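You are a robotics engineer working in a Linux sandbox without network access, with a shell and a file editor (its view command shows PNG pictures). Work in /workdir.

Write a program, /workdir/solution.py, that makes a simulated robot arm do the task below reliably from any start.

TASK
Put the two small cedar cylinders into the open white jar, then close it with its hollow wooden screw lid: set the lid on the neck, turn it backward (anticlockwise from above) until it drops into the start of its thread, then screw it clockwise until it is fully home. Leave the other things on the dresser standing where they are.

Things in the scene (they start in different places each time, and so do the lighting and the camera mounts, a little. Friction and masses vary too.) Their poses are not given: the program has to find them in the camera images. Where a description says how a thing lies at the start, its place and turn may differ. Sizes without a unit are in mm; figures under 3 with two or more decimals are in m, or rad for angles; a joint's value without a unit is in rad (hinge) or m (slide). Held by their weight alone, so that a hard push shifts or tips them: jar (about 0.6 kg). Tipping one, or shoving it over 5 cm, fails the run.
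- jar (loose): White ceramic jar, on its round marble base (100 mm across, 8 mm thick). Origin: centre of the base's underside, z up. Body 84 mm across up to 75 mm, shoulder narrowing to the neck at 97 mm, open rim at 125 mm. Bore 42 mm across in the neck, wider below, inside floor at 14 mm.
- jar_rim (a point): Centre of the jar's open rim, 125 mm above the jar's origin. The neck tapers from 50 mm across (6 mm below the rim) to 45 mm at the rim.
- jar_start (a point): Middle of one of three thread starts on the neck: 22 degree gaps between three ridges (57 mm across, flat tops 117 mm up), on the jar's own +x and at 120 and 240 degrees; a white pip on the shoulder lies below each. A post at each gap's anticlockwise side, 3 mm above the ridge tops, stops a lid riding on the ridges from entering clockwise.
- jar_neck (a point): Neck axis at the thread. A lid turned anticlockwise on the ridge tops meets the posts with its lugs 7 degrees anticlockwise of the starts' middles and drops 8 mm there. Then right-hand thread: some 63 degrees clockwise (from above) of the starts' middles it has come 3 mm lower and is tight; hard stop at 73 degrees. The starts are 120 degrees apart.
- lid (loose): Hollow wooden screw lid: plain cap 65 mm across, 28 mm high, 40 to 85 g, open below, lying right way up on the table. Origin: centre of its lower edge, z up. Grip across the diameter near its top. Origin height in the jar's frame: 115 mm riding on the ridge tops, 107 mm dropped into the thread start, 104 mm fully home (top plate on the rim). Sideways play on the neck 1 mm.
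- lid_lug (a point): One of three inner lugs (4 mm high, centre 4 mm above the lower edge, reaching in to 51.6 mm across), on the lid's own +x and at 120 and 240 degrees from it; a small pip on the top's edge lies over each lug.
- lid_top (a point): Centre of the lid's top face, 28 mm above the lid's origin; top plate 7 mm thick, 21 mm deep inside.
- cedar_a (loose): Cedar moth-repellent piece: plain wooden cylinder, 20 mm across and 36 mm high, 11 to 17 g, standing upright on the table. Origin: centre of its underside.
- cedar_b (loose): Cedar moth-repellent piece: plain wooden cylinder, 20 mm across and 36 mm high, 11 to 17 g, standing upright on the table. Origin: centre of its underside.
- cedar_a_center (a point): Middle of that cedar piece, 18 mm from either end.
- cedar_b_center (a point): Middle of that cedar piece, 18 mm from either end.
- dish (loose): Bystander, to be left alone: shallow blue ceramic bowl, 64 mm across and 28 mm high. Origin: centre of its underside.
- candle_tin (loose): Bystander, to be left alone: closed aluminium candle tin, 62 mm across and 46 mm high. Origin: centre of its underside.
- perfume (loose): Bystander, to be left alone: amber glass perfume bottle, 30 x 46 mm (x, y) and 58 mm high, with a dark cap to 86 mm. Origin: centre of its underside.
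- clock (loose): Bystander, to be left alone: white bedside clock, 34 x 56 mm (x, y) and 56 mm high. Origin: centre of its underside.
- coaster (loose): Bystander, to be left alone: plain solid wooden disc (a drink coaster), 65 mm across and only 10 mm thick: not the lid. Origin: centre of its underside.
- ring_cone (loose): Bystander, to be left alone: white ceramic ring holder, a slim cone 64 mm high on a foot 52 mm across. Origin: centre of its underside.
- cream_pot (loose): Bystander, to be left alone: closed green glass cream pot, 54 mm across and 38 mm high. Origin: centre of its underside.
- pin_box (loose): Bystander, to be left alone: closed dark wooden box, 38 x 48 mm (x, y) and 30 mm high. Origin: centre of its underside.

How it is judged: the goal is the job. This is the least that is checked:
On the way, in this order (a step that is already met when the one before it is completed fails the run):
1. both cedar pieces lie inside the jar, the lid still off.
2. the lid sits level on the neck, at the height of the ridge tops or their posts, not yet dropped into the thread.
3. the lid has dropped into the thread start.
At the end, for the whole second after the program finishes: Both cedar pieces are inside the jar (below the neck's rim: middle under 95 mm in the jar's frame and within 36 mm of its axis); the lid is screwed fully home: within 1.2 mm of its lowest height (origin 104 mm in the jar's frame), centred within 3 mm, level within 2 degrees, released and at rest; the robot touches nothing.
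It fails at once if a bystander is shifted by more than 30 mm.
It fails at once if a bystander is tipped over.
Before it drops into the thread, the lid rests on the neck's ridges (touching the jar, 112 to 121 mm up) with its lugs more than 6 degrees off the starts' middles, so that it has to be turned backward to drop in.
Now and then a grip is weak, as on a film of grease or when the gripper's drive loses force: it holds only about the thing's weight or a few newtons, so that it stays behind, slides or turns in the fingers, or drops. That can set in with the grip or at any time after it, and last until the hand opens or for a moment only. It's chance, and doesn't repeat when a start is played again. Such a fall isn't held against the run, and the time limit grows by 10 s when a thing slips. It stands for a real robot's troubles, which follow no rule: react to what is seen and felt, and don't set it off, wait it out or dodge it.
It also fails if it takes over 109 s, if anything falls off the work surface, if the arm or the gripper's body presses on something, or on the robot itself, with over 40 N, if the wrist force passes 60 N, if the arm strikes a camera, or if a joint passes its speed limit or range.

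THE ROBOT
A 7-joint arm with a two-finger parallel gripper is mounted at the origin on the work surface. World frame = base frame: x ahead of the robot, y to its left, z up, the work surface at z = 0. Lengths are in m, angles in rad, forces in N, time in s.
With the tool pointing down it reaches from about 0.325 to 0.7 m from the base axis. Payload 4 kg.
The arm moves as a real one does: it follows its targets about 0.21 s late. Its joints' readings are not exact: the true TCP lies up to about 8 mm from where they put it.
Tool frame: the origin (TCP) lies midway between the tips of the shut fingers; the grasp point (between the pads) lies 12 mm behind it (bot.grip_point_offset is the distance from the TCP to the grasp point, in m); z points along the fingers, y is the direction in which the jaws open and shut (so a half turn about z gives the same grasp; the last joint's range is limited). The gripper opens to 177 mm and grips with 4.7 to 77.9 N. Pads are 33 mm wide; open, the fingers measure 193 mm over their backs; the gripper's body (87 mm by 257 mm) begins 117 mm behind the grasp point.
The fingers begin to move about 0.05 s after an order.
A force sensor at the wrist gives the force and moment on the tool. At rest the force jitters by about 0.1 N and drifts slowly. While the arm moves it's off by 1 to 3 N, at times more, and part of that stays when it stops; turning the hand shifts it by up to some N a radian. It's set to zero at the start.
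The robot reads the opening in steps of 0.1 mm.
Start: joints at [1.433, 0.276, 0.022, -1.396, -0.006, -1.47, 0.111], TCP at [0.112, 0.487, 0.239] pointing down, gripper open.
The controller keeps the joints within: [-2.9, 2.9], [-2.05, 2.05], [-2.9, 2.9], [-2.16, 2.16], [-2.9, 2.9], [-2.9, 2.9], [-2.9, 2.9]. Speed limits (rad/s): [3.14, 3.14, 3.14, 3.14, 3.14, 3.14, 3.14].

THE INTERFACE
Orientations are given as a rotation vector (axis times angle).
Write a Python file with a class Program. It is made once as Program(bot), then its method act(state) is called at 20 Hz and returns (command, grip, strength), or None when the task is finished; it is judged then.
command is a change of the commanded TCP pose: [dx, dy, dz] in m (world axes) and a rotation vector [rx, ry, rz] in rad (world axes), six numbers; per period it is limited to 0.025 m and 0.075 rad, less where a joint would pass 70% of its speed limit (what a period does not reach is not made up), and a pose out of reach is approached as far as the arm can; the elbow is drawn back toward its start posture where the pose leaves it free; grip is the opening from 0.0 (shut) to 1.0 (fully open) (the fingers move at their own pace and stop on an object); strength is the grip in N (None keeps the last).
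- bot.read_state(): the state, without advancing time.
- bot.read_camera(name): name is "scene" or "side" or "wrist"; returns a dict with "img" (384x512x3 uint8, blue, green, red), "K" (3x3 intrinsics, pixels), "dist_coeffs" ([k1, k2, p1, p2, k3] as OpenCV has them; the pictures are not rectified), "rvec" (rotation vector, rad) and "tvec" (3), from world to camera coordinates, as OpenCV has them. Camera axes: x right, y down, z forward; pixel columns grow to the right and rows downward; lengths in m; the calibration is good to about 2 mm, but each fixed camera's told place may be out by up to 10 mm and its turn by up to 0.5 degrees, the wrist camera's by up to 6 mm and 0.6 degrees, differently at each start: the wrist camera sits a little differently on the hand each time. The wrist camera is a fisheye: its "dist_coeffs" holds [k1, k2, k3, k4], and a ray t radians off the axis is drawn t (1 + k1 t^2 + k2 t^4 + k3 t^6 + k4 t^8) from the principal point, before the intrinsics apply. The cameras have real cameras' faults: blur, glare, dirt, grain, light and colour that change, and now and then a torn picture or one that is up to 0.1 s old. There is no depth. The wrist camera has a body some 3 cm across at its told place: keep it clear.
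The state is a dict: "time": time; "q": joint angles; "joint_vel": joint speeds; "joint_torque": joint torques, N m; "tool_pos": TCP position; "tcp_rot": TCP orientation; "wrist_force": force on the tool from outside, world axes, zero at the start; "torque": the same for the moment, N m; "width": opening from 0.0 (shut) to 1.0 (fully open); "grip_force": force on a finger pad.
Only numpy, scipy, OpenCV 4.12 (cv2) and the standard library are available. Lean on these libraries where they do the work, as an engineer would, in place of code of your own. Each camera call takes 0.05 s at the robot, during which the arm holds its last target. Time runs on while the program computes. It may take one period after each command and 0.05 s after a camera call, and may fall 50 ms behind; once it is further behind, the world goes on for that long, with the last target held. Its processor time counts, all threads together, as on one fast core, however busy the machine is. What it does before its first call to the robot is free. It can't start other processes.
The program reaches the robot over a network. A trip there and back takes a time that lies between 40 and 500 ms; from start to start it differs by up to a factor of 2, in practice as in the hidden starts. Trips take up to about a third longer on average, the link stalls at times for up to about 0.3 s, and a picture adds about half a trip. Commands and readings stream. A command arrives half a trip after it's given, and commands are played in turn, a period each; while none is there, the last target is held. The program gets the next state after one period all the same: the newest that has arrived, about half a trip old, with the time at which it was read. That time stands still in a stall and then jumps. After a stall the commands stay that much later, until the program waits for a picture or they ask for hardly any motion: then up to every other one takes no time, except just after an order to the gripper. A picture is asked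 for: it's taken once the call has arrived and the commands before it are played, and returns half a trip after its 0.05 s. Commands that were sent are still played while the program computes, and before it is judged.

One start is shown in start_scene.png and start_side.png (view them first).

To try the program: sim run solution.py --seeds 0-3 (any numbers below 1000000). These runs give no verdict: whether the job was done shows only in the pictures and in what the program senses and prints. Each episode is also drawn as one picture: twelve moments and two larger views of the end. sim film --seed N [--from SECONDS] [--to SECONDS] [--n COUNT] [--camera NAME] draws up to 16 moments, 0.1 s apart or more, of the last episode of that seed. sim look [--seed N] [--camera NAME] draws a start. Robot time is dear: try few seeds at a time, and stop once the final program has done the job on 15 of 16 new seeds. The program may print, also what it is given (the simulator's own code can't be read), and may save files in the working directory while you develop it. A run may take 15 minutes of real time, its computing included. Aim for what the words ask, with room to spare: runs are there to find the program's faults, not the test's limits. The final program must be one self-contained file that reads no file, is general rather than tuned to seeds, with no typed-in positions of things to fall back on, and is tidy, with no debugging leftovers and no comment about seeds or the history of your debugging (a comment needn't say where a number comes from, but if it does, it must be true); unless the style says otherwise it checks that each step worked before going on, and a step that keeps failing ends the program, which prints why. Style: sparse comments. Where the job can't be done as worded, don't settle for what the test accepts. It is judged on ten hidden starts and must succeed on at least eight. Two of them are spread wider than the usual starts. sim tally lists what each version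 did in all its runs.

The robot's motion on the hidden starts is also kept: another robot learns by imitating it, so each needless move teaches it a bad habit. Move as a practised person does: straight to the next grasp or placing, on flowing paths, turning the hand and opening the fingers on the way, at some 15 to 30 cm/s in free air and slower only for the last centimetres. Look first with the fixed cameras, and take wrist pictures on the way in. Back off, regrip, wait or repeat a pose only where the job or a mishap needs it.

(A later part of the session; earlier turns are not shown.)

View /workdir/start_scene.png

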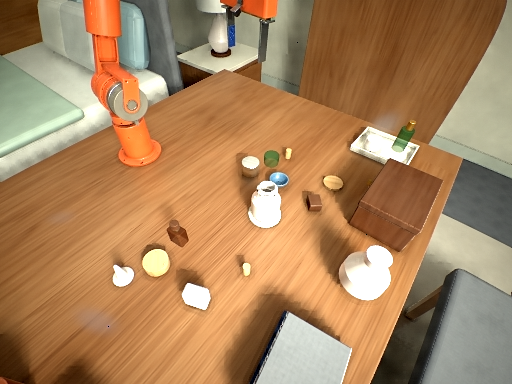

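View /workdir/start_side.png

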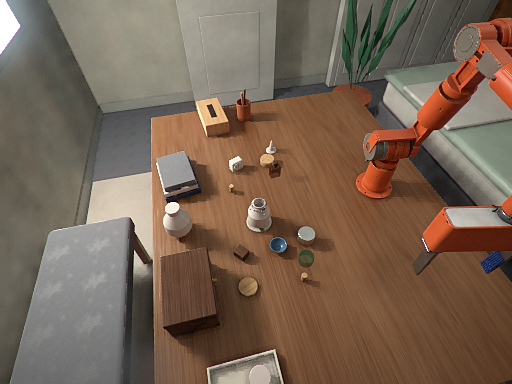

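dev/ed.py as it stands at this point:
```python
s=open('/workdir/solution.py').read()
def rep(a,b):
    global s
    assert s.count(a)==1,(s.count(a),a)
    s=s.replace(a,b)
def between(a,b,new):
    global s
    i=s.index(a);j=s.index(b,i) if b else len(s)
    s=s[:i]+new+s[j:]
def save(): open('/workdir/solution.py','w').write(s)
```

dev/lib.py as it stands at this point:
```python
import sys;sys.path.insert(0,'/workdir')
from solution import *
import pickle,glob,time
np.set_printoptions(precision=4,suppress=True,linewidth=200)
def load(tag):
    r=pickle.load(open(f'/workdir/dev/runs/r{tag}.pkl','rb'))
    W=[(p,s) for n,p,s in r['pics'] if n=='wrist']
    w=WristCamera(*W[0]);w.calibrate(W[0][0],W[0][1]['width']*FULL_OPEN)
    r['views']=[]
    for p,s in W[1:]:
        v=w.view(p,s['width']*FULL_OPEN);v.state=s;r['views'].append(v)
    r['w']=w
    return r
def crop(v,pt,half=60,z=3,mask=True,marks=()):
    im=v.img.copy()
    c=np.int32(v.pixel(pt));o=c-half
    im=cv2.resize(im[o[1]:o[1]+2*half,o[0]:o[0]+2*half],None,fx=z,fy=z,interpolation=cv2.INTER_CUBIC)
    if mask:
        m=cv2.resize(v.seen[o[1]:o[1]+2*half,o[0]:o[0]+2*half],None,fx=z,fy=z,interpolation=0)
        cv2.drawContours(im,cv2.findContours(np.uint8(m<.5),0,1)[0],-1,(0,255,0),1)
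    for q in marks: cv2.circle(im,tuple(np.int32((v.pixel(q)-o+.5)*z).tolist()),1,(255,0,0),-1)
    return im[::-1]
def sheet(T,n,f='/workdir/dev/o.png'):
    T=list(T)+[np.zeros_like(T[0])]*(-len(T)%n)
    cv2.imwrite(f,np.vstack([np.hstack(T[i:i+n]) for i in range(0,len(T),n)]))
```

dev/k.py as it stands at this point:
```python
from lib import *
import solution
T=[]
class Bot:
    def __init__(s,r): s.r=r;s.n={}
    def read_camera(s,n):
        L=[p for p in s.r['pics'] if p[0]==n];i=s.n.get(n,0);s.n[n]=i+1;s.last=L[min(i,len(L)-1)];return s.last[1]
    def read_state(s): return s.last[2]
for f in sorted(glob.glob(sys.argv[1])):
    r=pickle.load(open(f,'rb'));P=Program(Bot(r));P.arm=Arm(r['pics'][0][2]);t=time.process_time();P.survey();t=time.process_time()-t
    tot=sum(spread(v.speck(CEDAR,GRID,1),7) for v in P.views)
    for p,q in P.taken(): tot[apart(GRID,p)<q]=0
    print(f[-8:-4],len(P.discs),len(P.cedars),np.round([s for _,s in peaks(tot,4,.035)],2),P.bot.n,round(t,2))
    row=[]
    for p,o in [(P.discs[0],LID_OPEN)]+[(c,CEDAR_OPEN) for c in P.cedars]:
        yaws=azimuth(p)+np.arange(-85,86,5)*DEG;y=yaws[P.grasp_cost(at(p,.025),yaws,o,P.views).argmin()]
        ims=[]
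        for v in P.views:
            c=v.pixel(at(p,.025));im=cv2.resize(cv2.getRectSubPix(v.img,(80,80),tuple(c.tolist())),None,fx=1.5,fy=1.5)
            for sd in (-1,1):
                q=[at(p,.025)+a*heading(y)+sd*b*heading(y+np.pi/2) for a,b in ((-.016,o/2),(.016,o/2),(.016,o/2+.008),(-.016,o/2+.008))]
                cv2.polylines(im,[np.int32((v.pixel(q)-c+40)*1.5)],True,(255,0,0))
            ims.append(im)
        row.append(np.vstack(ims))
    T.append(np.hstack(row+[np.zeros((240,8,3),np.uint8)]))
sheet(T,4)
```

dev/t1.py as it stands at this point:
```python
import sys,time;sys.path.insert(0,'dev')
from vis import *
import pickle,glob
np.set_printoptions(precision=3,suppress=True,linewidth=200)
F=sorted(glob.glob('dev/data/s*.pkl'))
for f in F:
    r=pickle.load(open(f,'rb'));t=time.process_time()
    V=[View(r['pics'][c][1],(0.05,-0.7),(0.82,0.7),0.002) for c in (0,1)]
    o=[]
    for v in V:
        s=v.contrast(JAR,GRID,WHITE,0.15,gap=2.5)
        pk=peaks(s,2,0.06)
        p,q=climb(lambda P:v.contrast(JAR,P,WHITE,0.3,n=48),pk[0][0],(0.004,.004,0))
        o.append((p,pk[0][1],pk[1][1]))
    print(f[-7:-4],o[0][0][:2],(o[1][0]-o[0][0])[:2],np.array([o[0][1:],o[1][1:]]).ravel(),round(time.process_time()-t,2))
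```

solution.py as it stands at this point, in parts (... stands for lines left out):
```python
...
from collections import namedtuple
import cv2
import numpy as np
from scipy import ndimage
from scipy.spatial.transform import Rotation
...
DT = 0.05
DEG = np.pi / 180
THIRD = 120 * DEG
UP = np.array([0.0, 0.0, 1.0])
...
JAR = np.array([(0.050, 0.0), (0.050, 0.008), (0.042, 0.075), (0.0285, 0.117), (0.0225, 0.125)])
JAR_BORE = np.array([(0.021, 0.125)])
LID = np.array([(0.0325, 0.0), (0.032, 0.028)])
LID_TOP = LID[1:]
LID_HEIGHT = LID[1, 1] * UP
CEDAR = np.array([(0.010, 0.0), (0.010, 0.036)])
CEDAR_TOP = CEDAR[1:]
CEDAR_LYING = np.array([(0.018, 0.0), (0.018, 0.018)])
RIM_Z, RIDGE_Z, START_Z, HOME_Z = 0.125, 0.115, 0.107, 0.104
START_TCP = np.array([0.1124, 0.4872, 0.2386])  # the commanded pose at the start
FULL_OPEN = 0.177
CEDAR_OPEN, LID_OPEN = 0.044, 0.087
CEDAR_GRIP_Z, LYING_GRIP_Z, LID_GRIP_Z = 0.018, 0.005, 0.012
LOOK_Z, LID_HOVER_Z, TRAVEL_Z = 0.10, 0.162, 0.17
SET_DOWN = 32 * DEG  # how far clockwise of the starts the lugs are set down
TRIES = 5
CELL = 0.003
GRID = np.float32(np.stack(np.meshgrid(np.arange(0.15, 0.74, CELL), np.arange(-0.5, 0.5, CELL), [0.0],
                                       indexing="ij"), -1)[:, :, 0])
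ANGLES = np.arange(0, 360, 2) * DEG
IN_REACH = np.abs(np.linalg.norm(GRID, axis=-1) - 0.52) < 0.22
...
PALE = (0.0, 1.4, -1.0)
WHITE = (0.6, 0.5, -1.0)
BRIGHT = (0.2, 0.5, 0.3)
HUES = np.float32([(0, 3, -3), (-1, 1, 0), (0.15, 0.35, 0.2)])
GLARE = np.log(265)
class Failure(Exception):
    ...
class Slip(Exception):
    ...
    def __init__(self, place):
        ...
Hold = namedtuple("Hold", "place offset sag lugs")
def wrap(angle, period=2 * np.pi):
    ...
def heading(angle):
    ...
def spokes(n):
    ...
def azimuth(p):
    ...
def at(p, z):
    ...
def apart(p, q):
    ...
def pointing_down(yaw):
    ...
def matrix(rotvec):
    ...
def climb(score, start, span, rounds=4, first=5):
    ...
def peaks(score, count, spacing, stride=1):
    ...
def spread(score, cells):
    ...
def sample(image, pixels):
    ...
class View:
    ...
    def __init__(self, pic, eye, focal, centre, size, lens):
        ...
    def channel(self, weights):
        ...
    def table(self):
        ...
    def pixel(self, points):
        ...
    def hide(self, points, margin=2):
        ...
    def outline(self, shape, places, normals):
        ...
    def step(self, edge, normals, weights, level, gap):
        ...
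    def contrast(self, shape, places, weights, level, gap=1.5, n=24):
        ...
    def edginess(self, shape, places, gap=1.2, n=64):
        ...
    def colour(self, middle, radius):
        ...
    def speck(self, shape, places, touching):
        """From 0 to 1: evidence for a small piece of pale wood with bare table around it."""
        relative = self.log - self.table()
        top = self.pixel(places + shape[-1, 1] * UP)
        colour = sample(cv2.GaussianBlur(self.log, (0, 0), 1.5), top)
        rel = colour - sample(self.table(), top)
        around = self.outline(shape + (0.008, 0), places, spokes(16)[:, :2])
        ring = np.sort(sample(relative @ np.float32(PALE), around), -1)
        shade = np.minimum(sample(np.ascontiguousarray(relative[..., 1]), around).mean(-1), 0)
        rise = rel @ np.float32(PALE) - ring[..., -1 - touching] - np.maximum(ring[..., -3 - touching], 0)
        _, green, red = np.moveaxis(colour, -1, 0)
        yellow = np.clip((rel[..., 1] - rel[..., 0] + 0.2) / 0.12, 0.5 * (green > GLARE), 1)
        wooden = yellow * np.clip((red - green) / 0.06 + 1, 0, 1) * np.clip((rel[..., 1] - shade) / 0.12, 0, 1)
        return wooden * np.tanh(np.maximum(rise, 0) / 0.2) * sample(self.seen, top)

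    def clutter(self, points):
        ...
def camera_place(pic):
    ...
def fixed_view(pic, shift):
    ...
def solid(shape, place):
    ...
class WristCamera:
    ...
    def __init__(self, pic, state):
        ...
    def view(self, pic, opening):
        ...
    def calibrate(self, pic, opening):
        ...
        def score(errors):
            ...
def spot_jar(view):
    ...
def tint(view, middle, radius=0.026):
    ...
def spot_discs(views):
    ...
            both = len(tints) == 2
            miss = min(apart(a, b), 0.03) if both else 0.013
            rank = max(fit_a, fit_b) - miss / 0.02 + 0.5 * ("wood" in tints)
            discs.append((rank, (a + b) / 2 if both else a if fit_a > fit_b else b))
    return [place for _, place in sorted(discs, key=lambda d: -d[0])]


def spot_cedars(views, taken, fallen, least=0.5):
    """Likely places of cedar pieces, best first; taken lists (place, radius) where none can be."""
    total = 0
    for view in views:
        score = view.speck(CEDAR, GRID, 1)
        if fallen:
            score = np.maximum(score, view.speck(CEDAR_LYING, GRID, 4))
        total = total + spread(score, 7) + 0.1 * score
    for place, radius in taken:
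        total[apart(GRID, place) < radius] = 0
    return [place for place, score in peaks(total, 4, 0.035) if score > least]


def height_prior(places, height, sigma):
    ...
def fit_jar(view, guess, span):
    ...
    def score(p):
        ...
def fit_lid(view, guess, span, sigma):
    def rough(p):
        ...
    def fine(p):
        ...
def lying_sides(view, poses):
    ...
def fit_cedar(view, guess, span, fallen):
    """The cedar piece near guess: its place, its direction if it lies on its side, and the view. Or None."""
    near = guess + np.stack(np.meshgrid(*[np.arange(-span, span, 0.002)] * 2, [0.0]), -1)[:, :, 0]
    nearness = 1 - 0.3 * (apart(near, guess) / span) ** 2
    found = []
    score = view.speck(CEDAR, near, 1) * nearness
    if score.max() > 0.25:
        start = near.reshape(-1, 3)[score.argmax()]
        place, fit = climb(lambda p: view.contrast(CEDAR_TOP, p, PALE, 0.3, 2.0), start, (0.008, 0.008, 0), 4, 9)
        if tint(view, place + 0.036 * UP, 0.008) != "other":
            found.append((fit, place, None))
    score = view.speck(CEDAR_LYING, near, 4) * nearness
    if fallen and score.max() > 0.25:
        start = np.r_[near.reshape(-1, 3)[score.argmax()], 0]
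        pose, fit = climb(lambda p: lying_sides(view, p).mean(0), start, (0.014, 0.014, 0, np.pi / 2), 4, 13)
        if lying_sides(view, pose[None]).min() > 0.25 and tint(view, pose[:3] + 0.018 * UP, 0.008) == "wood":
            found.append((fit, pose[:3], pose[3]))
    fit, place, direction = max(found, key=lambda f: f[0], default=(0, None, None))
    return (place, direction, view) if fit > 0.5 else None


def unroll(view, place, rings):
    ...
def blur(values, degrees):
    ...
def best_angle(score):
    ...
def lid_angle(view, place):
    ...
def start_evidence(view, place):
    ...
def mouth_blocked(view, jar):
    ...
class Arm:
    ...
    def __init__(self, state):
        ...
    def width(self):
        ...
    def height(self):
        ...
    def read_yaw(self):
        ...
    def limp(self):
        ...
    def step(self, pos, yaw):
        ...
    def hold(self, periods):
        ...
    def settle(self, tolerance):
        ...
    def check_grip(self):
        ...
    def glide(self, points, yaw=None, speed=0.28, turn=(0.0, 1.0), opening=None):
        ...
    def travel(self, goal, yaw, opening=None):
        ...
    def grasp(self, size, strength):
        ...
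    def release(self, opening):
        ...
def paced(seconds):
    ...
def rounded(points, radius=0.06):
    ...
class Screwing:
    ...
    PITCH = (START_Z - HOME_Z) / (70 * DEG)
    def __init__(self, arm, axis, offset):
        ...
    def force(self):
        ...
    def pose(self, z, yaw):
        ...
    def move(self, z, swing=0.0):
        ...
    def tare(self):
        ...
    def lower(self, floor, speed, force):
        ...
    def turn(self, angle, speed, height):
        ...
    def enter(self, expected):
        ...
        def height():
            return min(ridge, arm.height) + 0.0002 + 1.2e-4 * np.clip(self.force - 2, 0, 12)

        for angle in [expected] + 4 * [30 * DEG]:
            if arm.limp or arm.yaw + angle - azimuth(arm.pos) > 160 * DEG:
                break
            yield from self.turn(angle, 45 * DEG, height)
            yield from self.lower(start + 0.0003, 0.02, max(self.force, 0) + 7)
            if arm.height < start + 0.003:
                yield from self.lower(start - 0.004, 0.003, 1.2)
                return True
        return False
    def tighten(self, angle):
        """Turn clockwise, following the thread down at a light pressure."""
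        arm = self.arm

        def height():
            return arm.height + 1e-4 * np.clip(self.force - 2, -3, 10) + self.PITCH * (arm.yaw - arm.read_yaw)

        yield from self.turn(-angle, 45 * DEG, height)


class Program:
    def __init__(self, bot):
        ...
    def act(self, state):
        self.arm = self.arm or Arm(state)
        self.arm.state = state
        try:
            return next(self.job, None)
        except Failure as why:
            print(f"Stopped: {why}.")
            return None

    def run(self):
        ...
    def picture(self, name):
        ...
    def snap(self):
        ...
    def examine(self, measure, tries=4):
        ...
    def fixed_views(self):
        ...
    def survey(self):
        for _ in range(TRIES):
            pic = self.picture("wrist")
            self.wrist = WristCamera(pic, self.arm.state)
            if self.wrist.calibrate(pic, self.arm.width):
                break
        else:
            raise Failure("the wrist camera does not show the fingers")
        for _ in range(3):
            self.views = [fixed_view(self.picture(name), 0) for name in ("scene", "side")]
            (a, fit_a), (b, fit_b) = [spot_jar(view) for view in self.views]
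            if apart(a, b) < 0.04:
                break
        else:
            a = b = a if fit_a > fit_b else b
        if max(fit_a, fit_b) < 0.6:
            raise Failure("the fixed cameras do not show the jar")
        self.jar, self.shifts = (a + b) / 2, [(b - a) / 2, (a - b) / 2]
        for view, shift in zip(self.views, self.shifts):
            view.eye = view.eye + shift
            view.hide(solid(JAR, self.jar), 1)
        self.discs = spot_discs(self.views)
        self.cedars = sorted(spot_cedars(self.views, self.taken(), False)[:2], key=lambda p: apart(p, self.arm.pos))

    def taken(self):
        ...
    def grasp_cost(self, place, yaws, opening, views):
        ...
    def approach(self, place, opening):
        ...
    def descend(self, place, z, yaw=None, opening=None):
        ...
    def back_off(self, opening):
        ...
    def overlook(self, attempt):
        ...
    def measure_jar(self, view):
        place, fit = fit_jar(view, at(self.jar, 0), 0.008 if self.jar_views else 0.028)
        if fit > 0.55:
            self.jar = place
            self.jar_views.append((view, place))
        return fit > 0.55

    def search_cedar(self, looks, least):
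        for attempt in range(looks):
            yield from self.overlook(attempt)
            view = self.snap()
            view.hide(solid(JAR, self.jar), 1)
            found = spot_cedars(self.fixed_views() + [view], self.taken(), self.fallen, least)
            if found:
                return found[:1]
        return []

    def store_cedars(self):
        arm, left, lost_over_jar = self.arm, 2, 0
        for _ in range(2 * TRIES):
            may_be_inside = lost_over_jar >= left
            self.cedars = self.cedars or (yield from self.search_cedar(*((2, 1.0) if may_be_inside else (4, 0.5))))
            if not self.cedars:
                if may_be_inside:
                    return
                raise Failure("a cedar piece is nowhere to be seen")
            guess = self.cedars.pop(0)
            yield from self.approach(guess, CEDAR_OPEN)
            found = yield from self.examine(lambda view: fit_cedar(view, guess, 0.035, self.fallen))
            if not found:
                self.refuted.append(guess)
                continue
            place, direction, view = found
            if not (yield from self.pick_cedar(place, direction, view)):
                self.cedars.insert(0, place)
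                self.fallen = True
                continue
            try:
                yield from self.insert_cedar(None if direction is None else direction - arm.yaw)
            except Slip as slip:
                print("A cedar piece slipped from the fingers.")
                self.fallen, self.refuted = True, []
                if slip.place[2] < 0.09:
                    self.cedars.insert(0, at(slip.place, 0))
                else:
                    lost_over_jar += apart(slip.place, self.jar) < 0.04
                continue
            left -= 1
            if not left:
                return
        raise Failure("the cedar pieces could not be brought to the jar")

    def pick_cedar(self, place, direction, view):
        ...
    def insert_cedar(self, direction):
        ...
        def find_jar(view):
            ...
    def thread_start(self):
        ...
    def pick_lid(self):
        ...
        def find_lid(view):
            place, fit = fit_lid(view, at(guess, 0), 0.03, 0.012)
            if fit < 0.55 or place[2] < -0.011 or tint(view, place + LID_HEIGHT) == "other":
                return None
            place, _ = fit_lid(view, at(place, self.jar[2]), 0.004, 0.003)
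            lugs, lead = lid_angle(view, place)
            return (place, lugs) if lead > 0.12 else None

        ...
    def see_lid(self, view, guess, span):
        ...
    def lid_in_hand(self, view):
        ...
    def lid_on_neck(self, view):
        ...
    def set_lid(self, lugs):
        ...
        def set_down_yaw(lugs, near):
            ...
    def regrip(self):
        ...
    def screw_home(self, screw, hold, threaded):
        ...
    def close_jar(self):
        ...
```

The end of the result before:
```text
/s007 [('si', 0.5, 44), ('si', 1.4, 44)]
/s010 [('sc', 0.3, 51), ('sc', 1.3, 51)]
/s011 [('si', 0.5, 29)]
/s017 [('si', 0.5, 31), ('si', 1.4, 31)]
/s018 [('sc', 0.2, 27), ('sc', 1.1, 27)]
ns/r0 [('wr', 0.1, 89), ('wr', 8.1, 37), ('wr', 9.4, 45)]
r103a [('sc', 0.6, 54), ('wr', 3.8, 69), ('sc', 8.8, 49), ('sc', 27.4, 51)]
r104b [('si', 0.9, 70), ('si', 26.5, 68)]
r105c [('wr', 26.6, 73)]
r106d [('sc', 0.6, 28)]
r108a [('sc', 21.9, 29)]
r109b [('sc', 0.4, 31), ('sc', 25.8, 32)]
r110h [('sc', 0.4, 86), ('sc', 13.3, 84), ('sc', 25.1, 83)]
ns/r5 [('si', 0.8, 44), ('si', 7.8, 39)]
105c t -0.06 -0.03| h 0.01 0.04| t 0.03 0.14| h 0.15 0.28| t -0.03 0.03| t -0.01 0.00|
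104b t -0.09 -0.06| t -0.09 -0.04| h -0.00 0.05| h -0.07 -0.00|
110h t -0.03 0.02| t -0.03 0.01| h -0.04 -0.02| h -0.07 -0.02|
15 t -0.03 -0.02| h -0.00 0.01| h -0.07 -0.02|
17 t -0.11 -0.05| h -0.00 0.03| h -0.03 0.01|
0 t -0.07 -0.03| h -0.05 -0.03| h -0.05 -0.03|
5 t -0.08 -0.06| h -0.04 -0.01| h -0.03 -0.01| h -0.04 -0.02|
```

```bash
cd /workdir/dev; python3 - <<'E'
from ed import *
rep("ring = np.sort(sample(relative @ np.float32(PALE), around), -1)","ring = np.sort(sample(relative @ np.float32(PALE) * self.seen, around), -1)")
rep("if lying_sides(view, pose[None]).min() > 0.25 and tint","if np.sort(lying_sides(view, pose[None])[:, 0])[1] > 0.5 and tint")
rep('''        if tint(view, place + 0.036 * UP, 0.008) != "other":''','''        if fit > {"wood": 0.5, "glare": 0.62, "other": 1.0}[tint(view, place + 0.036 * UP, 0.008)]:''')
rep('''    fit, place, direction = max(found, key=lambda f: f[0], default=(0, None, None))
    return (place, direction, view) if fit > 0.5 else None
''','''    return (*max(found, key=lambda f: f[0])[1:], view) if found else None
''')
rep('''                yield from self.lower(start - 0.004, 0.003, 1.2)
                return True
''','''                return (yield from self.lower(start - 0.004, 0.003, 1.2))
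''')
rep('''        arm = self.arm

        def height():
            return arm.height + 1e-4 * np.clip(self.force - 2, -3, 10) + self.PITCH * (arm.yaw - arm.read_yaw)
''','''        arm, floor = self.arm, self.arm.height - 0.005

        def height():
            lead = self.PITCH * (arm.yaw - arm.read_yaw)
            return max(arm.height + lead + 1e-4 * np.clip(self.force - 2, -3, 10), floor)
''')
save()
E
cd ..; cat > dev/s.py <<'E'
from lib import *
r=load('110h');V=[fixed_view(p,0) for n,p,s in r['pics'] if n!='wrist'][:2]
v=V[0];P=np.array([.456,-.217,0])+np.stack(np.meshgrid(*[np.arange(-.02,.02,.002)]*2,[0.]),-1)[:,:,0]
rel=v.log-v.table();top=v.pixel(P+.036*UP);c=sample(cv2.GaussianBlur(rel,(0,0),1.5),top);i=np.unravel_index(c[...,0].argmax(),c.shape[:2])
print(P[i],c[i],c[i]@PALE,np.exp(sample(v.log,top)[i])-20,np.sort(sample(rel@np.float32(PALE),v.outline(CEDAR+(.008,0),P,spokes(16)[:,:2]))[i]).round(2),v.speck(CEDAR,P,1).max())
for t in ('105c','104b','110h','15','17','0','5','102','106d','14'):
    r=load(t);o=[]
    for v in r['views']:
        w=v.state['width']*177
        if abs(w-64.4)<2: p=fit_lid(v,v.tcp-.014*UP,.01,.008)[0];k='h'
        elif w>80 and v.tcp[2]<.115: p=fit_lid(v,at(v.tcp,0),.03,.008)[0];k='t'
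        else: continue
        o.append('%s %.2f|'%(k,max(v.edginess(np.array([(q,.028)]),p[None])[0] for q in np.arange(.018,.0271,.0015))))
    print(t,*o[:6])
E
python3 dev/s.py;  python3 dev/k.py 'dev/data/s*.pkl' | cut -c1-31 | paste - - - -; python3 dev/k.py 'dev/runs/r1??*.pkl' | cut -c1-31 | paste - - - -
```

```text
[ 0.462 -0.221  0.   ] [ 0.4274  0.0495 -0.0004] 0.06964237843640148 [253.8699 254.9994 254.9999] [-0.42 -0.03 -0.    0.    0.01  0.01  0.02  0.03  0.03  0.03  0.03  0.03  0.04  0.04  0.04  0.06] 0.0
105c t 0.07| h 0.12| t 0.42| h 0.29| t 0.18| t 0.13|
104b t 0.07| t 0.07| h 0.16| h 0.12|
110h t 0.10| t 0.10| h 0.13| h 0.12|
15 t 0.09| h 0.14| h 0.14|
17 t 0.09| h 0.12| h 0.10|
0 t 0.11| h 0.18| h 0.18|
5 t 0.08| h 0.11| h 0.12| h 0.19|
102 t 0.08| t 0.08| h 0.10| h 0.10|
106d t 0.15| h 0.12| h 0.12| h 0.12|
14 t 0.09| h 0.15| h 0.12|
s000 3 2 [1.82 0.91 0.67 0.42] 	s001 3 2 [1.93 1.82 0.61 0.47] 	s002 3 2 [1.76 0.95 0.46 0.38] 	s003 2 2 [1.65 0.98 0.39 0.38] 
s004 2 2 [1.84 0.86 0.52 0.43] 	s005 3 2 [1.88 1.81 0.59 0.5 ] 	s006 3 2 [1.76 1.4  0.37 0.36] 	s007 3 2 [1.83 1.42 0.72 0.47] 
s008 4 2 [1.83 1.59 0.37 0.3 ] 	s009 2 2 [1.75 1.71 0.69 0.31] 	s010 3 2 [1.47 1.2  0.39 0.37] 	s011 2 2 [1.59 0.91 0.54 0.35] 
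s012 4 2 [1.91 1.88 0.72 0.53] 	s013 2 2 [1.7  1.35 0.49 0.49] 	s014 3 2 [1.72 1.53 0.6  0.58] 	s015 2 2 [1.68 1.62 0.51 0.5 ] 
s016 2 2 [1.74 1.63 0.49 0.48] 	s017 3 2 [1.85 1.75 0.36 0.32] 	s018 3 2 [1.75 1.47 0.48 0.47] 	s019 3 2 [1.73 1.49 0.38 0.25] 
r100 2 2 [1.91 1.84 0.79 0.66] 	r101 2 2 [1.78 1.05 0.45 0.18] 	r102 3 2 [1.5  1.27 0.43 0.35] 	103a 2 2 [1.5  1.48 0.64 0.63] 
104b 3 2 [1.67 1.14 0.31 0.26] 	105c 2 2 [1.54 1.52 0.45 0.4 ] 	106d 4 2 [1.63 1.44 0.33 0.31] 	107e 2 2 [1.85 1.79 0.41 0.35] 
108a 2 2 [1.68 0.78 0.56 0.46] 	109b 4 2 [1.83 1.64 0.44 0.37] 	110h 3 2 [1.34 0.94 0.49 0.4 ] 	112f 2 2 [1.64 1.6  0.43 0.39]
```

```bash
cd /workdir/dev; python3 - <<'E'
from ed import *
rep("colour = sample(cv2.GaussianBlur(self.log, (0, 0), 1.5), top)","colour = sample(cv2.GaussianBlur(self.log, (0, 0), 0.003 * self.focal / self.eye[2]), top)")
rep("def spot_cedars(views, taken, fallen, least=0.5):","def spot_cedars(views, taken, fallen, least):")
rep('''        self.cedars = sorted(spot_cedars(self.views, self.taken(), False)[:2], key=lambda p: apart(p, self.arm.pos))
''','''        self.cedars = sorted(spot_cedars(self.views, self.taken(), False, SURE)[:2], key=lambda p: apart(p, START_TCP))
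''')
rep("TRIES = 5","LIKELY, SURE = 0.5, 1.1  # evidence for a cedar piece; one view gives up to 1\nTRIES = 5")
between('    def search_cedar','        for attempt in range(looks)','''    def search_cedar(self, looks, least):
        """The likeliest place of a further piece, from the pictures at hand or else from new ones."""
        if not self.fallen:
            found = spot_cedars(self.views + [view for view, _ in self.jar_views[:1]], self.taken(), False, least)
            if found and len(self.refuted) < 3:
                return found[:1]
''')
rep("self.search_cedar(*((2, 1.0) if may_be_inside else (4, 0.5))))","self.search_cedar(*((2, SURE) if may_be_inside else (4, LIKELY))))")
rep('''            left -= 1
''','''            self.refuted.append(guess)
            left -= 1
''')
rep('''            place, _ = fit_lid(view, at(place, self.jar[2]), 0.004, 0.003)
''','''            if max(view.edginess([(r, 0.028)], place[None])[0] for r in np.arange(0.018, 0.0271, 0.0015)) > 0.28:
                return None  # its hollow shows: it lies upside down
            place, _ = fit_lid(view, at(place, self.jar[2]), 0.004, 0.003)
''')
save()
E
cd ..; sed -n '1,70p;395,1000p' solution.py
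```

```text
"""Put two cedar pieces into the jar and screw its lid on."""
from collections import namedtuple

import cv2
import numpy as np
from scipy import ndimage
from scipy.spatial.transform import Rotation

cv2.setNumThreads(1)

DT = 0.05
DEG = np.pi / 180
THIRD = 120 * DEG
UP = np.array([0.0, 0.0, 1.0])

# Outlines as stacks of level circles: (radius, height).
JAR = np.array([(0.050, 0.0), (0.050, 0.008), (0.042, 0.075), (0.0285, 0.117), (0.0225, 0.125)])
JAR_BORE = np.array([(0.021, 0.125)])
LID = np.array([(0.0325, 0.0), (0.032, 0.028)])
LID_TOP = LID[1:]
LID_HEIGHT = LID[1, 1] * UP
CEDAR = np.array([(0.010, 0.0), (0.010, 0.036)])
CEDAR_TOP = CEDAR[1:]
CEDAR_LYING = np.array([(0.018, 0.0), (0.018, 0.018)])
RIM_Z, RIDGE_Z, START_Z, HOME_Z = 0.125, 0.115, 0.107, 0.104

START_TCP = np.array([0.1124, 0.4872, 0.2386])  # the commanded pose at the start
FULL_OPEN = 0.177
CEDAR_OPEN, LID_OPEN = 0.044, 0.087
CEDAR_GRIP_Z, LYING_GRIP_Z, LID_GRIP_Z = 0.018, 0.005, 0.012
LOOK_Z, LID_HOVER_Z, TRAVEL_Z = 0.10, 0.162, 0.17
SET_DOWN = 32 * DEG  # how far clockwise of the starts the lugs are set down
LIKELY, SURE = 0.5, 1.1  # evidence for a cedar piece; one view gives up to 1
TRIES = 5

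CELL = 0.003
GRID = np.float32(np.stack(np.meshgrid(np.arange(0.15, 0.74, CELL), np.arange(-0.5, 0.5, CELL), [0.0],
                                       indexing="ij"), -1)[:, :, 0])
ANGLES = np.arange(0, 360, 2) * DEG
IN_REACH = np.abs(np.linalg.norm(GRID, axis=-1) - 0.52) < 0.22

# Weights on log (blue, green, red).
PALE = (0.0, 1.4, -1.0)
WHITE = (0.6, 0.5, -1.0)
BRIGHT = (0.2, 0.5, 0.3)
HUES = np.float32([(0, 3, -3), (-1, 1, 0), (0.15, 0.35, 0.2)])
GLARE = np.log(265)


class Failure(Exception):
    """The job cannot go on."""


class Slip(Exception):
    """The thing is no longer in the fingers."""

    def __init__(self, place):
        self.place = place


# The lid as the wrist camera sees it: its place in the world, its offset along the hand's x axis,
# how much lower it hangs than when gripped, and the lugs' angle from the hand's x axis.
Hold = namedtuple("Hold", "place offset sag lugs")


def wrap(angle, period=2 * np.pi):
    return (angle + period / 2) % period - period / 2


def heading(angle):

def blur(values, degrees):
    return ndimage.gaussian_filter1d(values, degrees * DEG / ANGLES[1], mode="wrap")


def best_angle(score):
    """Angle of the peak of a score over a third of a turn, and its lead over the best rival."""
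    i = score.argmax()
    rivals = np.abs(wrap(ANGLES[:len(score)] - ANGLES[i], THIRD)) > 16 * DEG
    return ANGLES[i], score[i] - score[rivals].max()


def lid_angle(view, place):
    """Direction of the lugs, from the three pips on the lid."""
    bumps, _ = unroll(view, place, [(r, 0.029) for r in np.linspace(0.025, 0.0295, 5)])
    bumps = np.sqrt(blur((bumps ** 2).mean(0), 3.5))
    return best_angle(np.log(bumps + 0.01).reshape(3, -1).mean(0))


def start_evidence(view, place):
    """Over a third of a turn: the signs of a thread start, from the pips on the shoulder and the gaps above."""
    bumps, seen = unroll(view, place, np.linspace((0.036, 0.084), (0.031, 0.090), 5))
    facing = np.cos(ANGLES - azimuth(view.eye - place)) > -0.1
    seen = ndimage.minimum_filter1d(seen, 5, mode="wrap") * facing
    bumps = np.sqrt(blur((bumps ** 2).mean(0) * seen, 3))
    usual = np.median(bumps[seen > 0.5]) if seen.max() > 0.5 else 0
    return (np.tanh((bumps - usual) / (4 * usual + 0.02)) * seen).reshape(3, -1).sum(0)


def mouth_blocked(view, jar):
    """Whether wood shows in the far half of the mouth, where only the neck's inner wall should be seen."""
    away = heading(azimuth(jar - view.eye) + np.linspace(-0.8, 0.8, 7))
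    mouth = jar + RIM_Z * UP + np.concatenate([r * away for r in (0.004, 0.010, 0.016)])
    shoulder = jar + 0.087 * UP - 0.034 * away
    warmth = [sample(view.log, view.pixel(points)) @ (-1, 0, 1) for points in (mouth, shoulder)]
    return np.mean(warmth[0] > np.median(warmth[1]) + 0.3) > 0.4


class Arm:
    """Smooth motion with the hand pointing down. Its moves are generators that yield one command a period."""

    def __init__(self, state):
        self.state = state
        self.opening, self.strength, self.held = FULL_OPEN, 20.0, None
        self.yaw = azimuth(matrix(state["tcp_rot"])[:, 0])
        self.pos, self.rot = START_TCP, pointing_down(self.yaw)

    @property
    def width(self):
        return self.state["width"] * FULL_OPEN

    @property
    def height(self):
        return self.state["tool_pos"][2]

    @property
    def read_yaw(self):
        return self.yaw + wrap(azimuth(matrix(self.state["tcp_rot"])[:, 0]) - self.yaw)

    @property
    def limp(self):
        return self.state["grip_force"] < 0.4 * self.strength

    def step(self, pos, yaw):
        rot = pointing_down(yaw)
        command = np.r_[pos - self.pos, (rot * self.rot.inv()).as_rotvec()]
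        self.pos, self.rot, self.yaw = np.array(pos), rot, yaw
        yield command, self.opening / FULL_OPEN, self.strength

    def hold(self, periods):
        for _ in range(periods):
            yield from self.step(self.pos, self.yaw)

    def settle(self, tolerance):
        """Wait for the arm to arrive. If it cannot, carry on from where it stands."""
        for _ in range(30):
            if np.linalg.norm(self.state["tool_pos"] - self.pos) < tolerance:
                return
            yield from self.hold(1)
        if np.linalg.norm(self.state["tool_pos"] - self.pos) > 0.003:
            self.pos = np.array(self.state["tool_pos"])

    def check_grip(self):
        if self.held and self.width < self.held - 0.008:
            self.opening, self.held = self.held + 0.022, None
            raise Slip(self.state["tool_pos"])

    def glide(self, points, yaw=None, speed=0.28, turn=(0.0, 1.0), opening=None):
        """Follow the points with rounded corners, turning the hand over the given share of the way."""
        path = rounded([self.pos, *points])
        along = np.r_[0, np.cumsum(np.linalg.norm(np.diff(path, axis=0), axis=1))]
        first, swing = self.yaw, 0 if yaw is None else yaw - self.yaw
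        seconds = max(along[-1] / speed, 1.5 * abs(swing) / (turn[1] - turn[0]) / 1.3)
        for share in np.cumsum(paced(seconds)):
            pos = np.array([np.interp(share * along[-1], along, axis) for axis in path.T])
            u = np.clip((share - turn[0]) / (turn[1] - turn[0]), 0, 1)
            if opening and share > 0.3:
                self.opening = opening
            last = self.pos
            yield from self.step(pos, first + swing * u * u * (3 - 2 * u))
            try:
                self.check_grip()
            except Slip:
                rate = at(pos - last, max(pos[2] - last[2], 0))
                for k in (0.8, 0.6, 0.4, 0.2):
                    yield from self.step(self.pos + k * rate, self.yaw)
                raise

    def travel(self, goal, yaw, opening=None):
        """Up, across above everything on the table, and down to goal."""
        start, end = at(self.pos, max(self.pos[2], TRAVEL_Z)), at(goal, max(goal[2], TRAVEL_Z))
        if apart(start, end) < 0.03:
            yield from self.glide([goal], yaw, opening=opening)
            return
        line = np.linspace(start, end, 21)
        radii = np.linalg.norm(line[:, :2], axis=1)
        i = radii.argmin()
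        bypass = [line[i] * (0.37 / radii[i], 0.37 / radii[i], 1)] if 2 < i < 18 and radii[i] < 0.34 else []
        legs = np.array([start[2] - self.pos[2], apart(start, end), end[2] - goal[2]])
        turn = (0.4 * legs[0] / legs.sum(), 1 - 0.3 * legs[2] / legs.sum())
        yield from self.glide([start, *bypass, end, goal], yaw, turn=turn, opening=opening)

    def grasp(self, size, strength):
        """Close the fingers; True if they hold something of the given size firmly."""
        yield from self.settle(0.02)
        self.opening, self.strength = 0.0, strength
        for _ in range(30):
            before = self.state
            yield from self.hold(1)
            stopped = self.state["time"] > before["time"] and abs(self.state["width"] - before["width"]) < 0.002
            if stopped and (self.state["grip_force"] > 0.5 or self.width < size + 0.003):
                break
        self.held = size if abs(self.width + 0.0005 - size) < 0.0025 and not self.limp else None
        return self.held is not None

    def release(self, opening):
        self.held, self.opening = None, opening
        for _ in range(30):
            yield from self.hold(1)
            if self.width > opening - 0.012:
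                break


def paced(seconds):
    """Each period's share of a move that would take so long at full speed, with a soft start and stop."""
    pace = np.convolve(np.convolve(np.ones(max(int(np.ceil(seconds / DT)), 1)), np.ones(6)), np.ones(3))
    return pace / pace.sum()


def rounded(points, radius=0.06):
    points = [np.asarray(p, float) for p in points]
    points = points[:1] + [b for a, b in zip(points, points[1:]) if np.linalg.norm(b - a) > 1e-4]
    path, t = [points[0]], np.linspace(0, 1, 12)[:, None]
    for i in range(1, len(points) - 1):
        corner, ends = points[i], []
        for j in (i - 1, i + 1):
            room = 1.0 if j in (0, len(points) - 1) else 0.5
            ends.append(corner + (points[j] - corner) * min(room, radius / np.linalg.norm(points[j] - corner)))
        path += list((1 - t) ** 2 * ends[0] + 2 * t * (1 - t) * corner + t ** 2 * ends[1])
    return np.array(path + [points[-1]])


class Screwing:
    """Moves of the held lid on the neck. Pressing makes the jar spin along, so the hand carries the lid."""

    PITCH = (START_Z - HOME_Z) / (70 * DEG)

    def __init__(self, arm, axis, offset):
        self.arm, self.axis, self.offset = arm, axis, offset
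        self.zero = arm.state["wrist_force"][2]

    @property
    def force(self):
        return self.arm.state["wrist_force"][2] - self.zero

    def pose(self, z, yaw):
        return at(self.axis - self.offset * heading(yaw), z)

    def move(self, z, swing=0.0):
        yaw = self.arm.yaw + swing
        yield from self.arm.step(self.pose(z, yaw), yaw)
        self.arm.check_grip()

    def tare(self):
        """Follow the sensor's drift, but not so far as to hide a contact."""
        readings = []
        for _ in range(3):
            yield from self.arm.hold(1)
            readings.append(self.arm.state["wrist_force"][2])
        self.zero = min(np.mean(readings), self.zero + 2)

    def lower(self, floor, speed, force):
        """Go down until the lid meets the given force; False if it reaches the floor height first."""
        arm, waited = self.arm, 0
        while self.force < force:
            waited += arm.pos[2] <= floor
            if waited > 25 or arm.height < floor + 0.0008:
                return False
            yield from self.move(max(arm.pos[2] - speed * DT, floor))
        return True

    def turn(self, angle, speed, height):
        """Turn about the neck's axis at the height that the given function asks for, until the hand is there."""
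        for swing in paced(abs(angle) / speed) * angle:
            yield from self.move(height(), swing)
        for _ in range(20):
            if abs(self.arm.read_yaw - self.arm.yaw) < 2 * DEG:
                break
            yield from self.move(height())

    def enter(self, expected):
        """Turn backward from the ridge tops until the lid drops, at the expected angle or beyond it."""
        arm, ridge = self.arm, self.arm.height
        start = ridge - (RIDGE_Z - START_Z)

        def height():
            return min(ridge, arm.height) + 0.0002 + 1.2e-4 * np.clip(self.force - 2, 0, 12)

        for angle in [expected] + 4 * [30 * DEG]:
            if arm.limp or arm.yaw + angle - azimuth(arm.pos) > 160 * DEG:
                break
            yield from self.turn(angle, 45 * DEG, height)
            yield from self.lower(start + 0.0003, 0.02, max(self.force, 0) + 7)
            if arm.height < start + 0.003:
                return (yield from self.lower(start - 0.004, 0.003, 1.2))
        return False

    def tighten(self, angle):
        """Turn clockwise, following the thread down at a light pressure."""
        arm, floor = self.arm, self.arm.height - 0.005

        def height():
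            lead = self.PITCH * (arm.yaw - arm.read_yaw)
            return max(arm.height + lead + 1e-4 * np.clip(self.force - 2, -3, 10), floor)

        yield from self.turn(-angle, 45 * DEG, height)


class Program:
    def __init__(self, bot):
        self.bot = bot
        self.arm = None
        self.job = self.run()
        self.jar_views, self.refuted, self.fallen = [], [], False

    def act(self, state):
        self.arm = self.arm or Arm(state)
        self.arm.state = state
        try:
            return next(self.job, None)
        except Failure as why:
            print(f"Stopped: {why}.")
            return None

    def run(self):
        self.survey()
        yield from self.store_cedars()
        yield from self.close_jar()
        yield from self.arm.release(LID_OPEN)
        yield from self.arm.glide([at(self.arm.pos, TRAVEL_Z)], speed=0.15)
        yield from self.arm.settle(0.01)

    def picture(self, name):
        pic = self.bot.read_camera(name)
        self.arm.state = self.bot.read_state()
        return pic

    def snap(self):
        pic = self.picture("wrist")
        return self.wrist.view(pic, self.arm.width)

    def examine(self, measure, tries=4):
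        """Apply measure to wrist pictures until it gives a result."""
        for _ in range(tries):
            result = measure(self.snap())
            if result:
                return result
            self.arm.check_grip()
            yield from self.arm.hold(3)
        return None

    def fixed_views(self):
        views = [fixed_view(self.picture(name), shift) for name, shift in zip(("scene", "side"), self.shifts)]
        for view in views:
            view.hide(solid(JAR, self.jar), 1)
        return views

    def survey(self):
        for _ in range(TRIES):
            pic = self.picture("wrist")
            self.wrist = WristCamera(pic, self.arm.state)
            if self.wrist.calibrate(pic, self.arm.width):
                break
        else:
            raise Failure("the wrist camera does not show the fingers")
        for _ in range(3):
            self.views = [fixed_view(self.picture(name), 0) for name in ("scene", "side")]
            (a, fit_a), (b, fit_b) = [spot_jar(view) for view in self.views]
            if apart(a, b) < 0.04:
                break
        else:
            a = b = a if fit_a > fit_b else b
        if max(fit_a, fit_b) < 0.6:
            raise Failure("the fixed cameras do not show the jar")
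        self.jar, self.shifts = (a + b) / 2, [(b - a) / 2, (a - b) / 2]
        for view, shift in zip(self.views, self.shifts):
            view.eye = view.eye + shift
            view.hide(solid(JAR, self.jar), 1)
        self.discs = spot_discs(self.views)
        self.cedars = sorted(spot_cedars(self.views, self.taken(), False, SURE)[:2], key=lambda p: apart(p, START_TCP))

    def taken(self):
        return ([(self.jar, 0.056)] + [(p, 0.036) for p in self.discs[:2]] + [(p, 0.02) for p in self.refuted])

    def grasp_cost(self, place, yaws, opening, views):
        """Low for turns of the hand that keep it clear of the neighbours and near its natural turn."""
        out = azimuth(place)
        x, y = np.meshgrid(np.linspace(-0.024, 0.024, 9), opening / 2 + np.linspace(0, 0.018, 5))
        x, y = np.tile(x.ravel(), 2)[:, None], np.r_[y.ravel(), -y.ravel()][:, None]
        points = place + x * heading(yaws)[:, None] + y * heading(yaws + np.pi / 2)[:, None]
        crowding = np.min([view.clutter(points) for view in views], 0).mean(-1)
        sideways = np.abs(heading(yaws) @ (self.jar - place))
        over_jar = (apart(self.jar, place) < 0.17) * np.clip(1.5 - sideways / 0.05, 0, 1)
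        overhang = np.maximum(np.linalg.norm(place) + 0.13 * np.abs(np.sin(yaws - out)) - 0.76, 0)
        return 12 * crowding + 0.5 * over_jar + 20 * overhang + 0.5 * np.abs(yaws - out)

    def approach(self, place, opening):
        """Come to rest above a thing on the table, with the hand turned and opened for it."""
        yaws = azimuth(place) + np.arange(-85, 86, 5) * DEG
        yaw = yaws[self.grasp_cost(at(place, 0.025), yaws, opening, self.views).argmin()]
        yield from self.arm.travel(at(place, LOOK_Z if apart(place, self.jar) > 0.085 else 0.14), yaw, opening)
        yield from self.arm.hold(3)

    def descend(self, place, z, yaw=None, opening=None):
        yield from self.arm.glide([at(place, z + 0.04), at(place, z)], yaw, 0.16, (0.0, 0.5), opening)

    def back_off(self, opening):
        yield from self.arm.release(opening)
        yield from self.arm.glide([at(self.arm.pos, LOOK_Z)], speed=0.2)

    def overlook(self, attempt):
        """Go where the cameras see the most of the table: first just up, then drawn back towards the base."""
        arm, out = self.arm, azimuth(self.arm.pos)
        if attempt:
            out += (0, -0.4, 0.8)[attempt - 1]
            yield from arm.travel(at(0.36 * heading(out), 0.24), out, LID_OPEN)
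        else:
            yield from arm.glide([at(arm.pos, 0.21)], opening=LID_OPEN)
        yield from arm.hold(6)

    def measure_jar(self, view):
        place, fit = fit_jar(view, at(self.jar, 0), 0.008 if self.jar_views else 0.028)
        if fit > 0.55:
            self.jar = place
            self.jar_views.append((view, place))
        return fit > 0.55

    def search_cedar(self, looks, least):
        """The likeliest place of a further piece, from the pictures at hand or else from new ones."""
        if not self.fallen:
            found = spot_cedars(self.views + [view for view, _ in self.jar_views[:1]], self.taken(), False, least)
            if found and len(self.refuted) < 3:
                return found[:1]
        for attempt in range(looks):
            yield from self.overlook(attempt)
            view = self.snap()
            view.hide(solid(JAR, self.jar), 1)
            found = spot_cedars(self.fixed_views() + [view], self.taken(), self.fallen, least)
            if found:
                return found[:1]
        return []

    def store_cedars(self):
        arm, left, lost_over_jar = self.arm, 2, 0
        for _ in range(2 * TRIES):
            may_be_inside = lost_over_jar >= left
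            self.cedars = self.cedars or (yield from self.search_cedar(*((2, SURE) if may_be_inside else (4, LIKELY))))
            if not self.cedars:
                if may_be_inside:
                    return
                raise Failure("a cedar piece is nowhere to be seen")
            guess = self.cedars.pop(0)
            yield from self.approach(guess, CEDAR_OPEN)
            found = yield from self.examine(lambda view: fit_cedar(view, guess, 0.035, self.fallen))
            if not found:
                self.refuted.append(guess)
                continue
            place, direction, view = found
            if not (yield from self.pick_cedar(place, direction, view)):
                self.cedars.insert(0, place)
                self.fallen = True
                continue
            try:
                yield from self.insert_cedar(None if direction is None else direction - arm.yaw)
            except Slip as slip:
                print("A cedar piece slipped from the fingers.")
                self.fallen, self.refuted = True, []
                if slip.place[2] < 0.09:
                    self.cedars.insert(0, at(slip.place, 0))
                else:
                    lost_over_jar += apart(slip.place, self.jar) < 0.04
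                continue
            self.refuted.append(guess)
            left -= 1
            if not left:
                return
        raise Failure("the cedar pieces could not be brought to the jar")

    def pick_cedar(self, place, direction, view):
        size, z, yaw, opening = 0.020, CEDAR_GRIP_Z, None, CEDAR_OPEN
        if direction is not None:
            out, options = azimuth(place), []
            for size, angle in ((0.020, direction), (0.036, direction + np.pi / 2)):
                yaw = out + wrap(angle - out, np.pi)
                options.append((self.grasp_cost(at(place, 0.01), np.array([yaw]), size + 0.012, [view])[0], size, yaw))
            _, size, yaw = min(options)
            z, opening = LYING_GRIP_Z, size + 0.014
        yield from self.descend(place, z, yaw, opening)
        if (yield from self.arm.grasp(size, 15.0)):
            return True
        yield from self.back_off(max(opening, CEDAR_OPEN))
        return False

    def insert_cedar(self, direction):
        """Direction is that of a piece held on its side, from the hand's x axis; None for an upright one."""
        arm = self.arm

        def find_jar(view):
            view.hide(solid(CEDAR, view.tcp - CEDAR_GRIP_Z * UP))
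            return self.measure_jar(view)

        yield from arm.travel(at(self.jar, TRAVEL_Z), arm.yaw + azimuth(self.jar) - azimuth(arm.pos))
        yield from arm.hold(3)
        if not (yield from self.examine(find_jar, TRIES)):
            raise Failure("the wrist camera does not find the jar")
        size = arm.held
        for side in (1, -1, 1):
            # A piece on its side is let go off centre, so that one end rests on the rim and it tips in.
            aim = self.jar + (0 if direction is None else 0.006 * side * heading(arm.yaw + direction))
            yield from arm.glide([at(aim, min(arm.pos[2], 0.155)), at(aim, RIM_Z + 0.007)], speed=0.1)
            yield from arm.settle(0.012)
            arm.check_grip()
            yield from arm.release(size + 0.024)
            yield from arm.hold(0 if direction is None else 8)
            view = self.snap()
            if not mouth_blocked(view, self.jar):
                self.measure_jar(view)
                return
            yield from arm.glide([at(aim, RIM_Z + 0.003)], speed=0.05)
            if not (yield from arm.grasp(size, 15.0)):
                if arm.width < 0.01:
                    return
                break
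        raise Failure("a cedar piece is stuck in the jar's mouth")

    def thread_start(self):
        return best_angle(sum(start_evidence(*seen) for seen in self.jar_views))[0]

    def pick_lid(self):
        """Take the lid from the table. Returns the lugs' angle from the hand's x axis."""
        arm = self.arm

        def find_lid(view):
            place, fit = fit_lid(view, at(guess, 0), 0.03, 0.012)
            if fit < 0.55 or place[2] < -0.011 or tint(view, place + LID_HEIGHT) == "other":
                return None
            if max(view.edginess([(r, 0.028)], place[None])[0] for r in np.arange(0.018, 0.0271, 0.0015)) > 0.28:
                return None  # its hollow shows: it lies upside down
            place, _ = fit_lid(view, at(place, self.jar[2]), 0.004, 0.003)
            lugs, lead = lid_angle(view, place)
            return (place, lugs) if lead > 0.12 else None

        looks = 0
        for _ in range(TRIES + 2):
            while not self.discs:
                if looks == 3:
                    raise Failure("the lid is not to be found lying right way up")
                yield from self.overlook(looks)
                self.discs = [p for p in spot_discs(self.fixed_views()) if all(apart(p, self.refuted) > 0.025)]
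                looks += 1
            guess = self.discs[0]
            yield from self.approach(guess, LID_OPEN)
            found = yield from self.examine(find_lid)
            if not found:
                self.refuted.append(self.discs.pop(0))
                continue
            self.discs[0], lugs = found
            yield from self.descend(self.discs[0], LID_GRIP_Z)
            if (yield from arm.grasp(0.065, 20.0)):
                self.lid_spot, self.lid_yaw = self.discs[0], arm.yaw
                self.refuted, self.discs = self.refuted + self.discs[1:], []
                return lugs - arm.yaw
            yield from self.back_off(LID_OPEN)
        raise Failure("the lid could not be picked up")

    def see_lid(self, view, guess, span):
        place, fit = fit_lid(view, guess, span, 0.008)
        lugs, lead = lid_angle(view, place)
        if fit > 0.5 and lead > 0.12:
            x, _, z = (place - view.tcp) @ view.axes
            return Hold(place, x, z - self.hang, lugs - azimuth(view.axes[:, 0]))
        return None

    def lid_in_hand(self, view):
        return self.see_lid(view, view.tcp - self.hang * UP, 0.01)

    def lid_on_neck(self, view):
        hold = self.see_lid(view, self.jar + (RIDGE_Z - 0.003) * UP, 0.02)
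        if not hold or tint(view, hold.place + LID_HEIGHT) != "wood":
            return None
        view.hide(solid(LID, hold.place))
        place, fit = fit_jar(view, at(self.jar, 0), 0.015)
        if fit > 0.45:
            self.jar = at(place, self.jar[2])
        return hold

    def set_lid(self, lugs):
        """Carry the lid to the jar and rest it on the ridges, a little clockwise of the starts.

        Returns the means to screw it and how it is held, or None if it has to be taken anew."""
        arm = self.arm

        def set_down_yaw(lugs, near):
            return near + wrap(self.thread_start() - SET_DOWN - lugs - near, THIRD)

        natural = azimuth(self.jar) + np.clip(arm.yaw - azimuth(arm.pos), -0.6, 0.6)
        yield from arm.travel(at(self.jar, LID_HOVER_Z), set_down_yaw(lugs, natural))
        yield from arm.hold(4)
        hold = yield from self.examine(self.lid_in_hand, TRIES)
        if not hold:
            print("The lid has tilted in the fingers; putting it back.")
            yield from arm.travel(at(self.lid_spot, 0.026), self.lid_yaw)
            yield from arm.settle(0.01)
            yield from self.back_off(LID_OPEN + 0.01)
            self.discs = [self.lid_spot]
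            return None
        slid = abs(hold.sag) > 0.005
        if not slid:
            self.hang, hold = self.hang + hold.sag, hold._replace(sag=0.0)
        ridge = RIDGE_Z + LID_GRIP_Z + hold.sag
        screw, yaw = Screwing(arm, self.jar, hold.offset), set_down_yaw(hold.lugs, arm.yaw)
        for _ in range(2):
            above = [screw.pose(z, yaw) for z in (min(ridge + 0.016, arm.pos[2]), ridge + 0.0035)]
            yield from arm.glide(above, yaw, 0.04, (0.0, 0.6))
            yield from arm.settle(0.003)
            yield from screw.tare()
            touched = yield from screw.lower(ridge - 0.0045, 0.004, 1.5)
            if touched and arm.height > ridge + 0.001:
                touched = yield from screw.lower(ridge - 0.0045, 0.003, 6.0)
            if touched or arm.limp:
                break
            # Nothing under the lugs: they are over the gaps.
            yield from arm.glide([screw.pose(ridge + 0.006, yaw)], speed=0.04)
            yaw -= SET_DOWN
        self.on_neck = True
        return (screw, hold, False) if touched and not slid else None

    def regrip(self):
        """Let go of the lid on the neck, see how it lies, and take it again. Returns what set_lid does."""
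        arm = self.arm
        yield from arm.release(LID_OPEN)
        yield from arm.glide([at(self.jar, LID_HOVER_Z)], azimuth(self.jar), 0.1)
        yield from arm.settle(0.003)
        hold = yield from self.examine(self.lid_on_neck)
        if not hold:
            self.on_neck = False
            return None
        grip_z = hold.place[2] + self.hang
        level = grip_z - LID_GRIP_Z
        yield from arm.glide([at(hold.place, arm.pos[2] - 0.01), at(hold.place, grip_z)], speed=0.08)
        yield from arm.settle(0.002)
        screw = Screwing(arm, hold.place, 0.0)
        if not (yield from arm.grasp(0.065, 20.0)):
            return None
        if level > RIDGE_Z + 0.005 or level > START_Z + 0.004 and apart(hold.place, self.jar) > 0.004:
            self.on_neck = False
            return (yield from self.set_lid(hold.lugs))
        hold = yield from self.examine(self.lid_in_hand, TRIES)
        return hold and (screw, hold, level < START_Z + 0.004)

    def screw_home(self, screw, hold, threaded):
        """From the lid resting on the neck or in its thread; True if it went home without slipping."""
        arm = self.arm
        if not threaded:
            back = (self.thread_start() + 7 * DEG - hold.lugs - arm.yaw) % THIRD
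            if not (yield from screw.enter(min(back, 70 * DEG))):
                return False
        home = HOME_Z + LID_GRIP_Z + 0.002 if threaded else arm.height - (START_Z - HOME_Z) + 0.0005
        for angle in (75 * DEG, 25 * DEG):
            yield from screw.tighten(angle)
            if arm.height < home or arm.limp:
                break
        else:
            return False
        now = yield from self.examine(self.lid_in_hand, TRIES)
        return bool(now) and abs(wrap(now.lugs - hold.lugs, THIRD)) < 8 * DEG and abs(now.sag - hold.sag) < 0.003

    def close_jar(self):
        arm = self.arm
        self.refuted, self.hang, self.on_neck = [self.jar], LID_GRIP_Z - self.jar[2], False
        for _ in range(TRIES + 1):
            try:
                if self.on_neck:
                    seated = yield from self.regrip()
                else:
                    seated = yield from self.set_lid((yield from self.pick_lid()))
```

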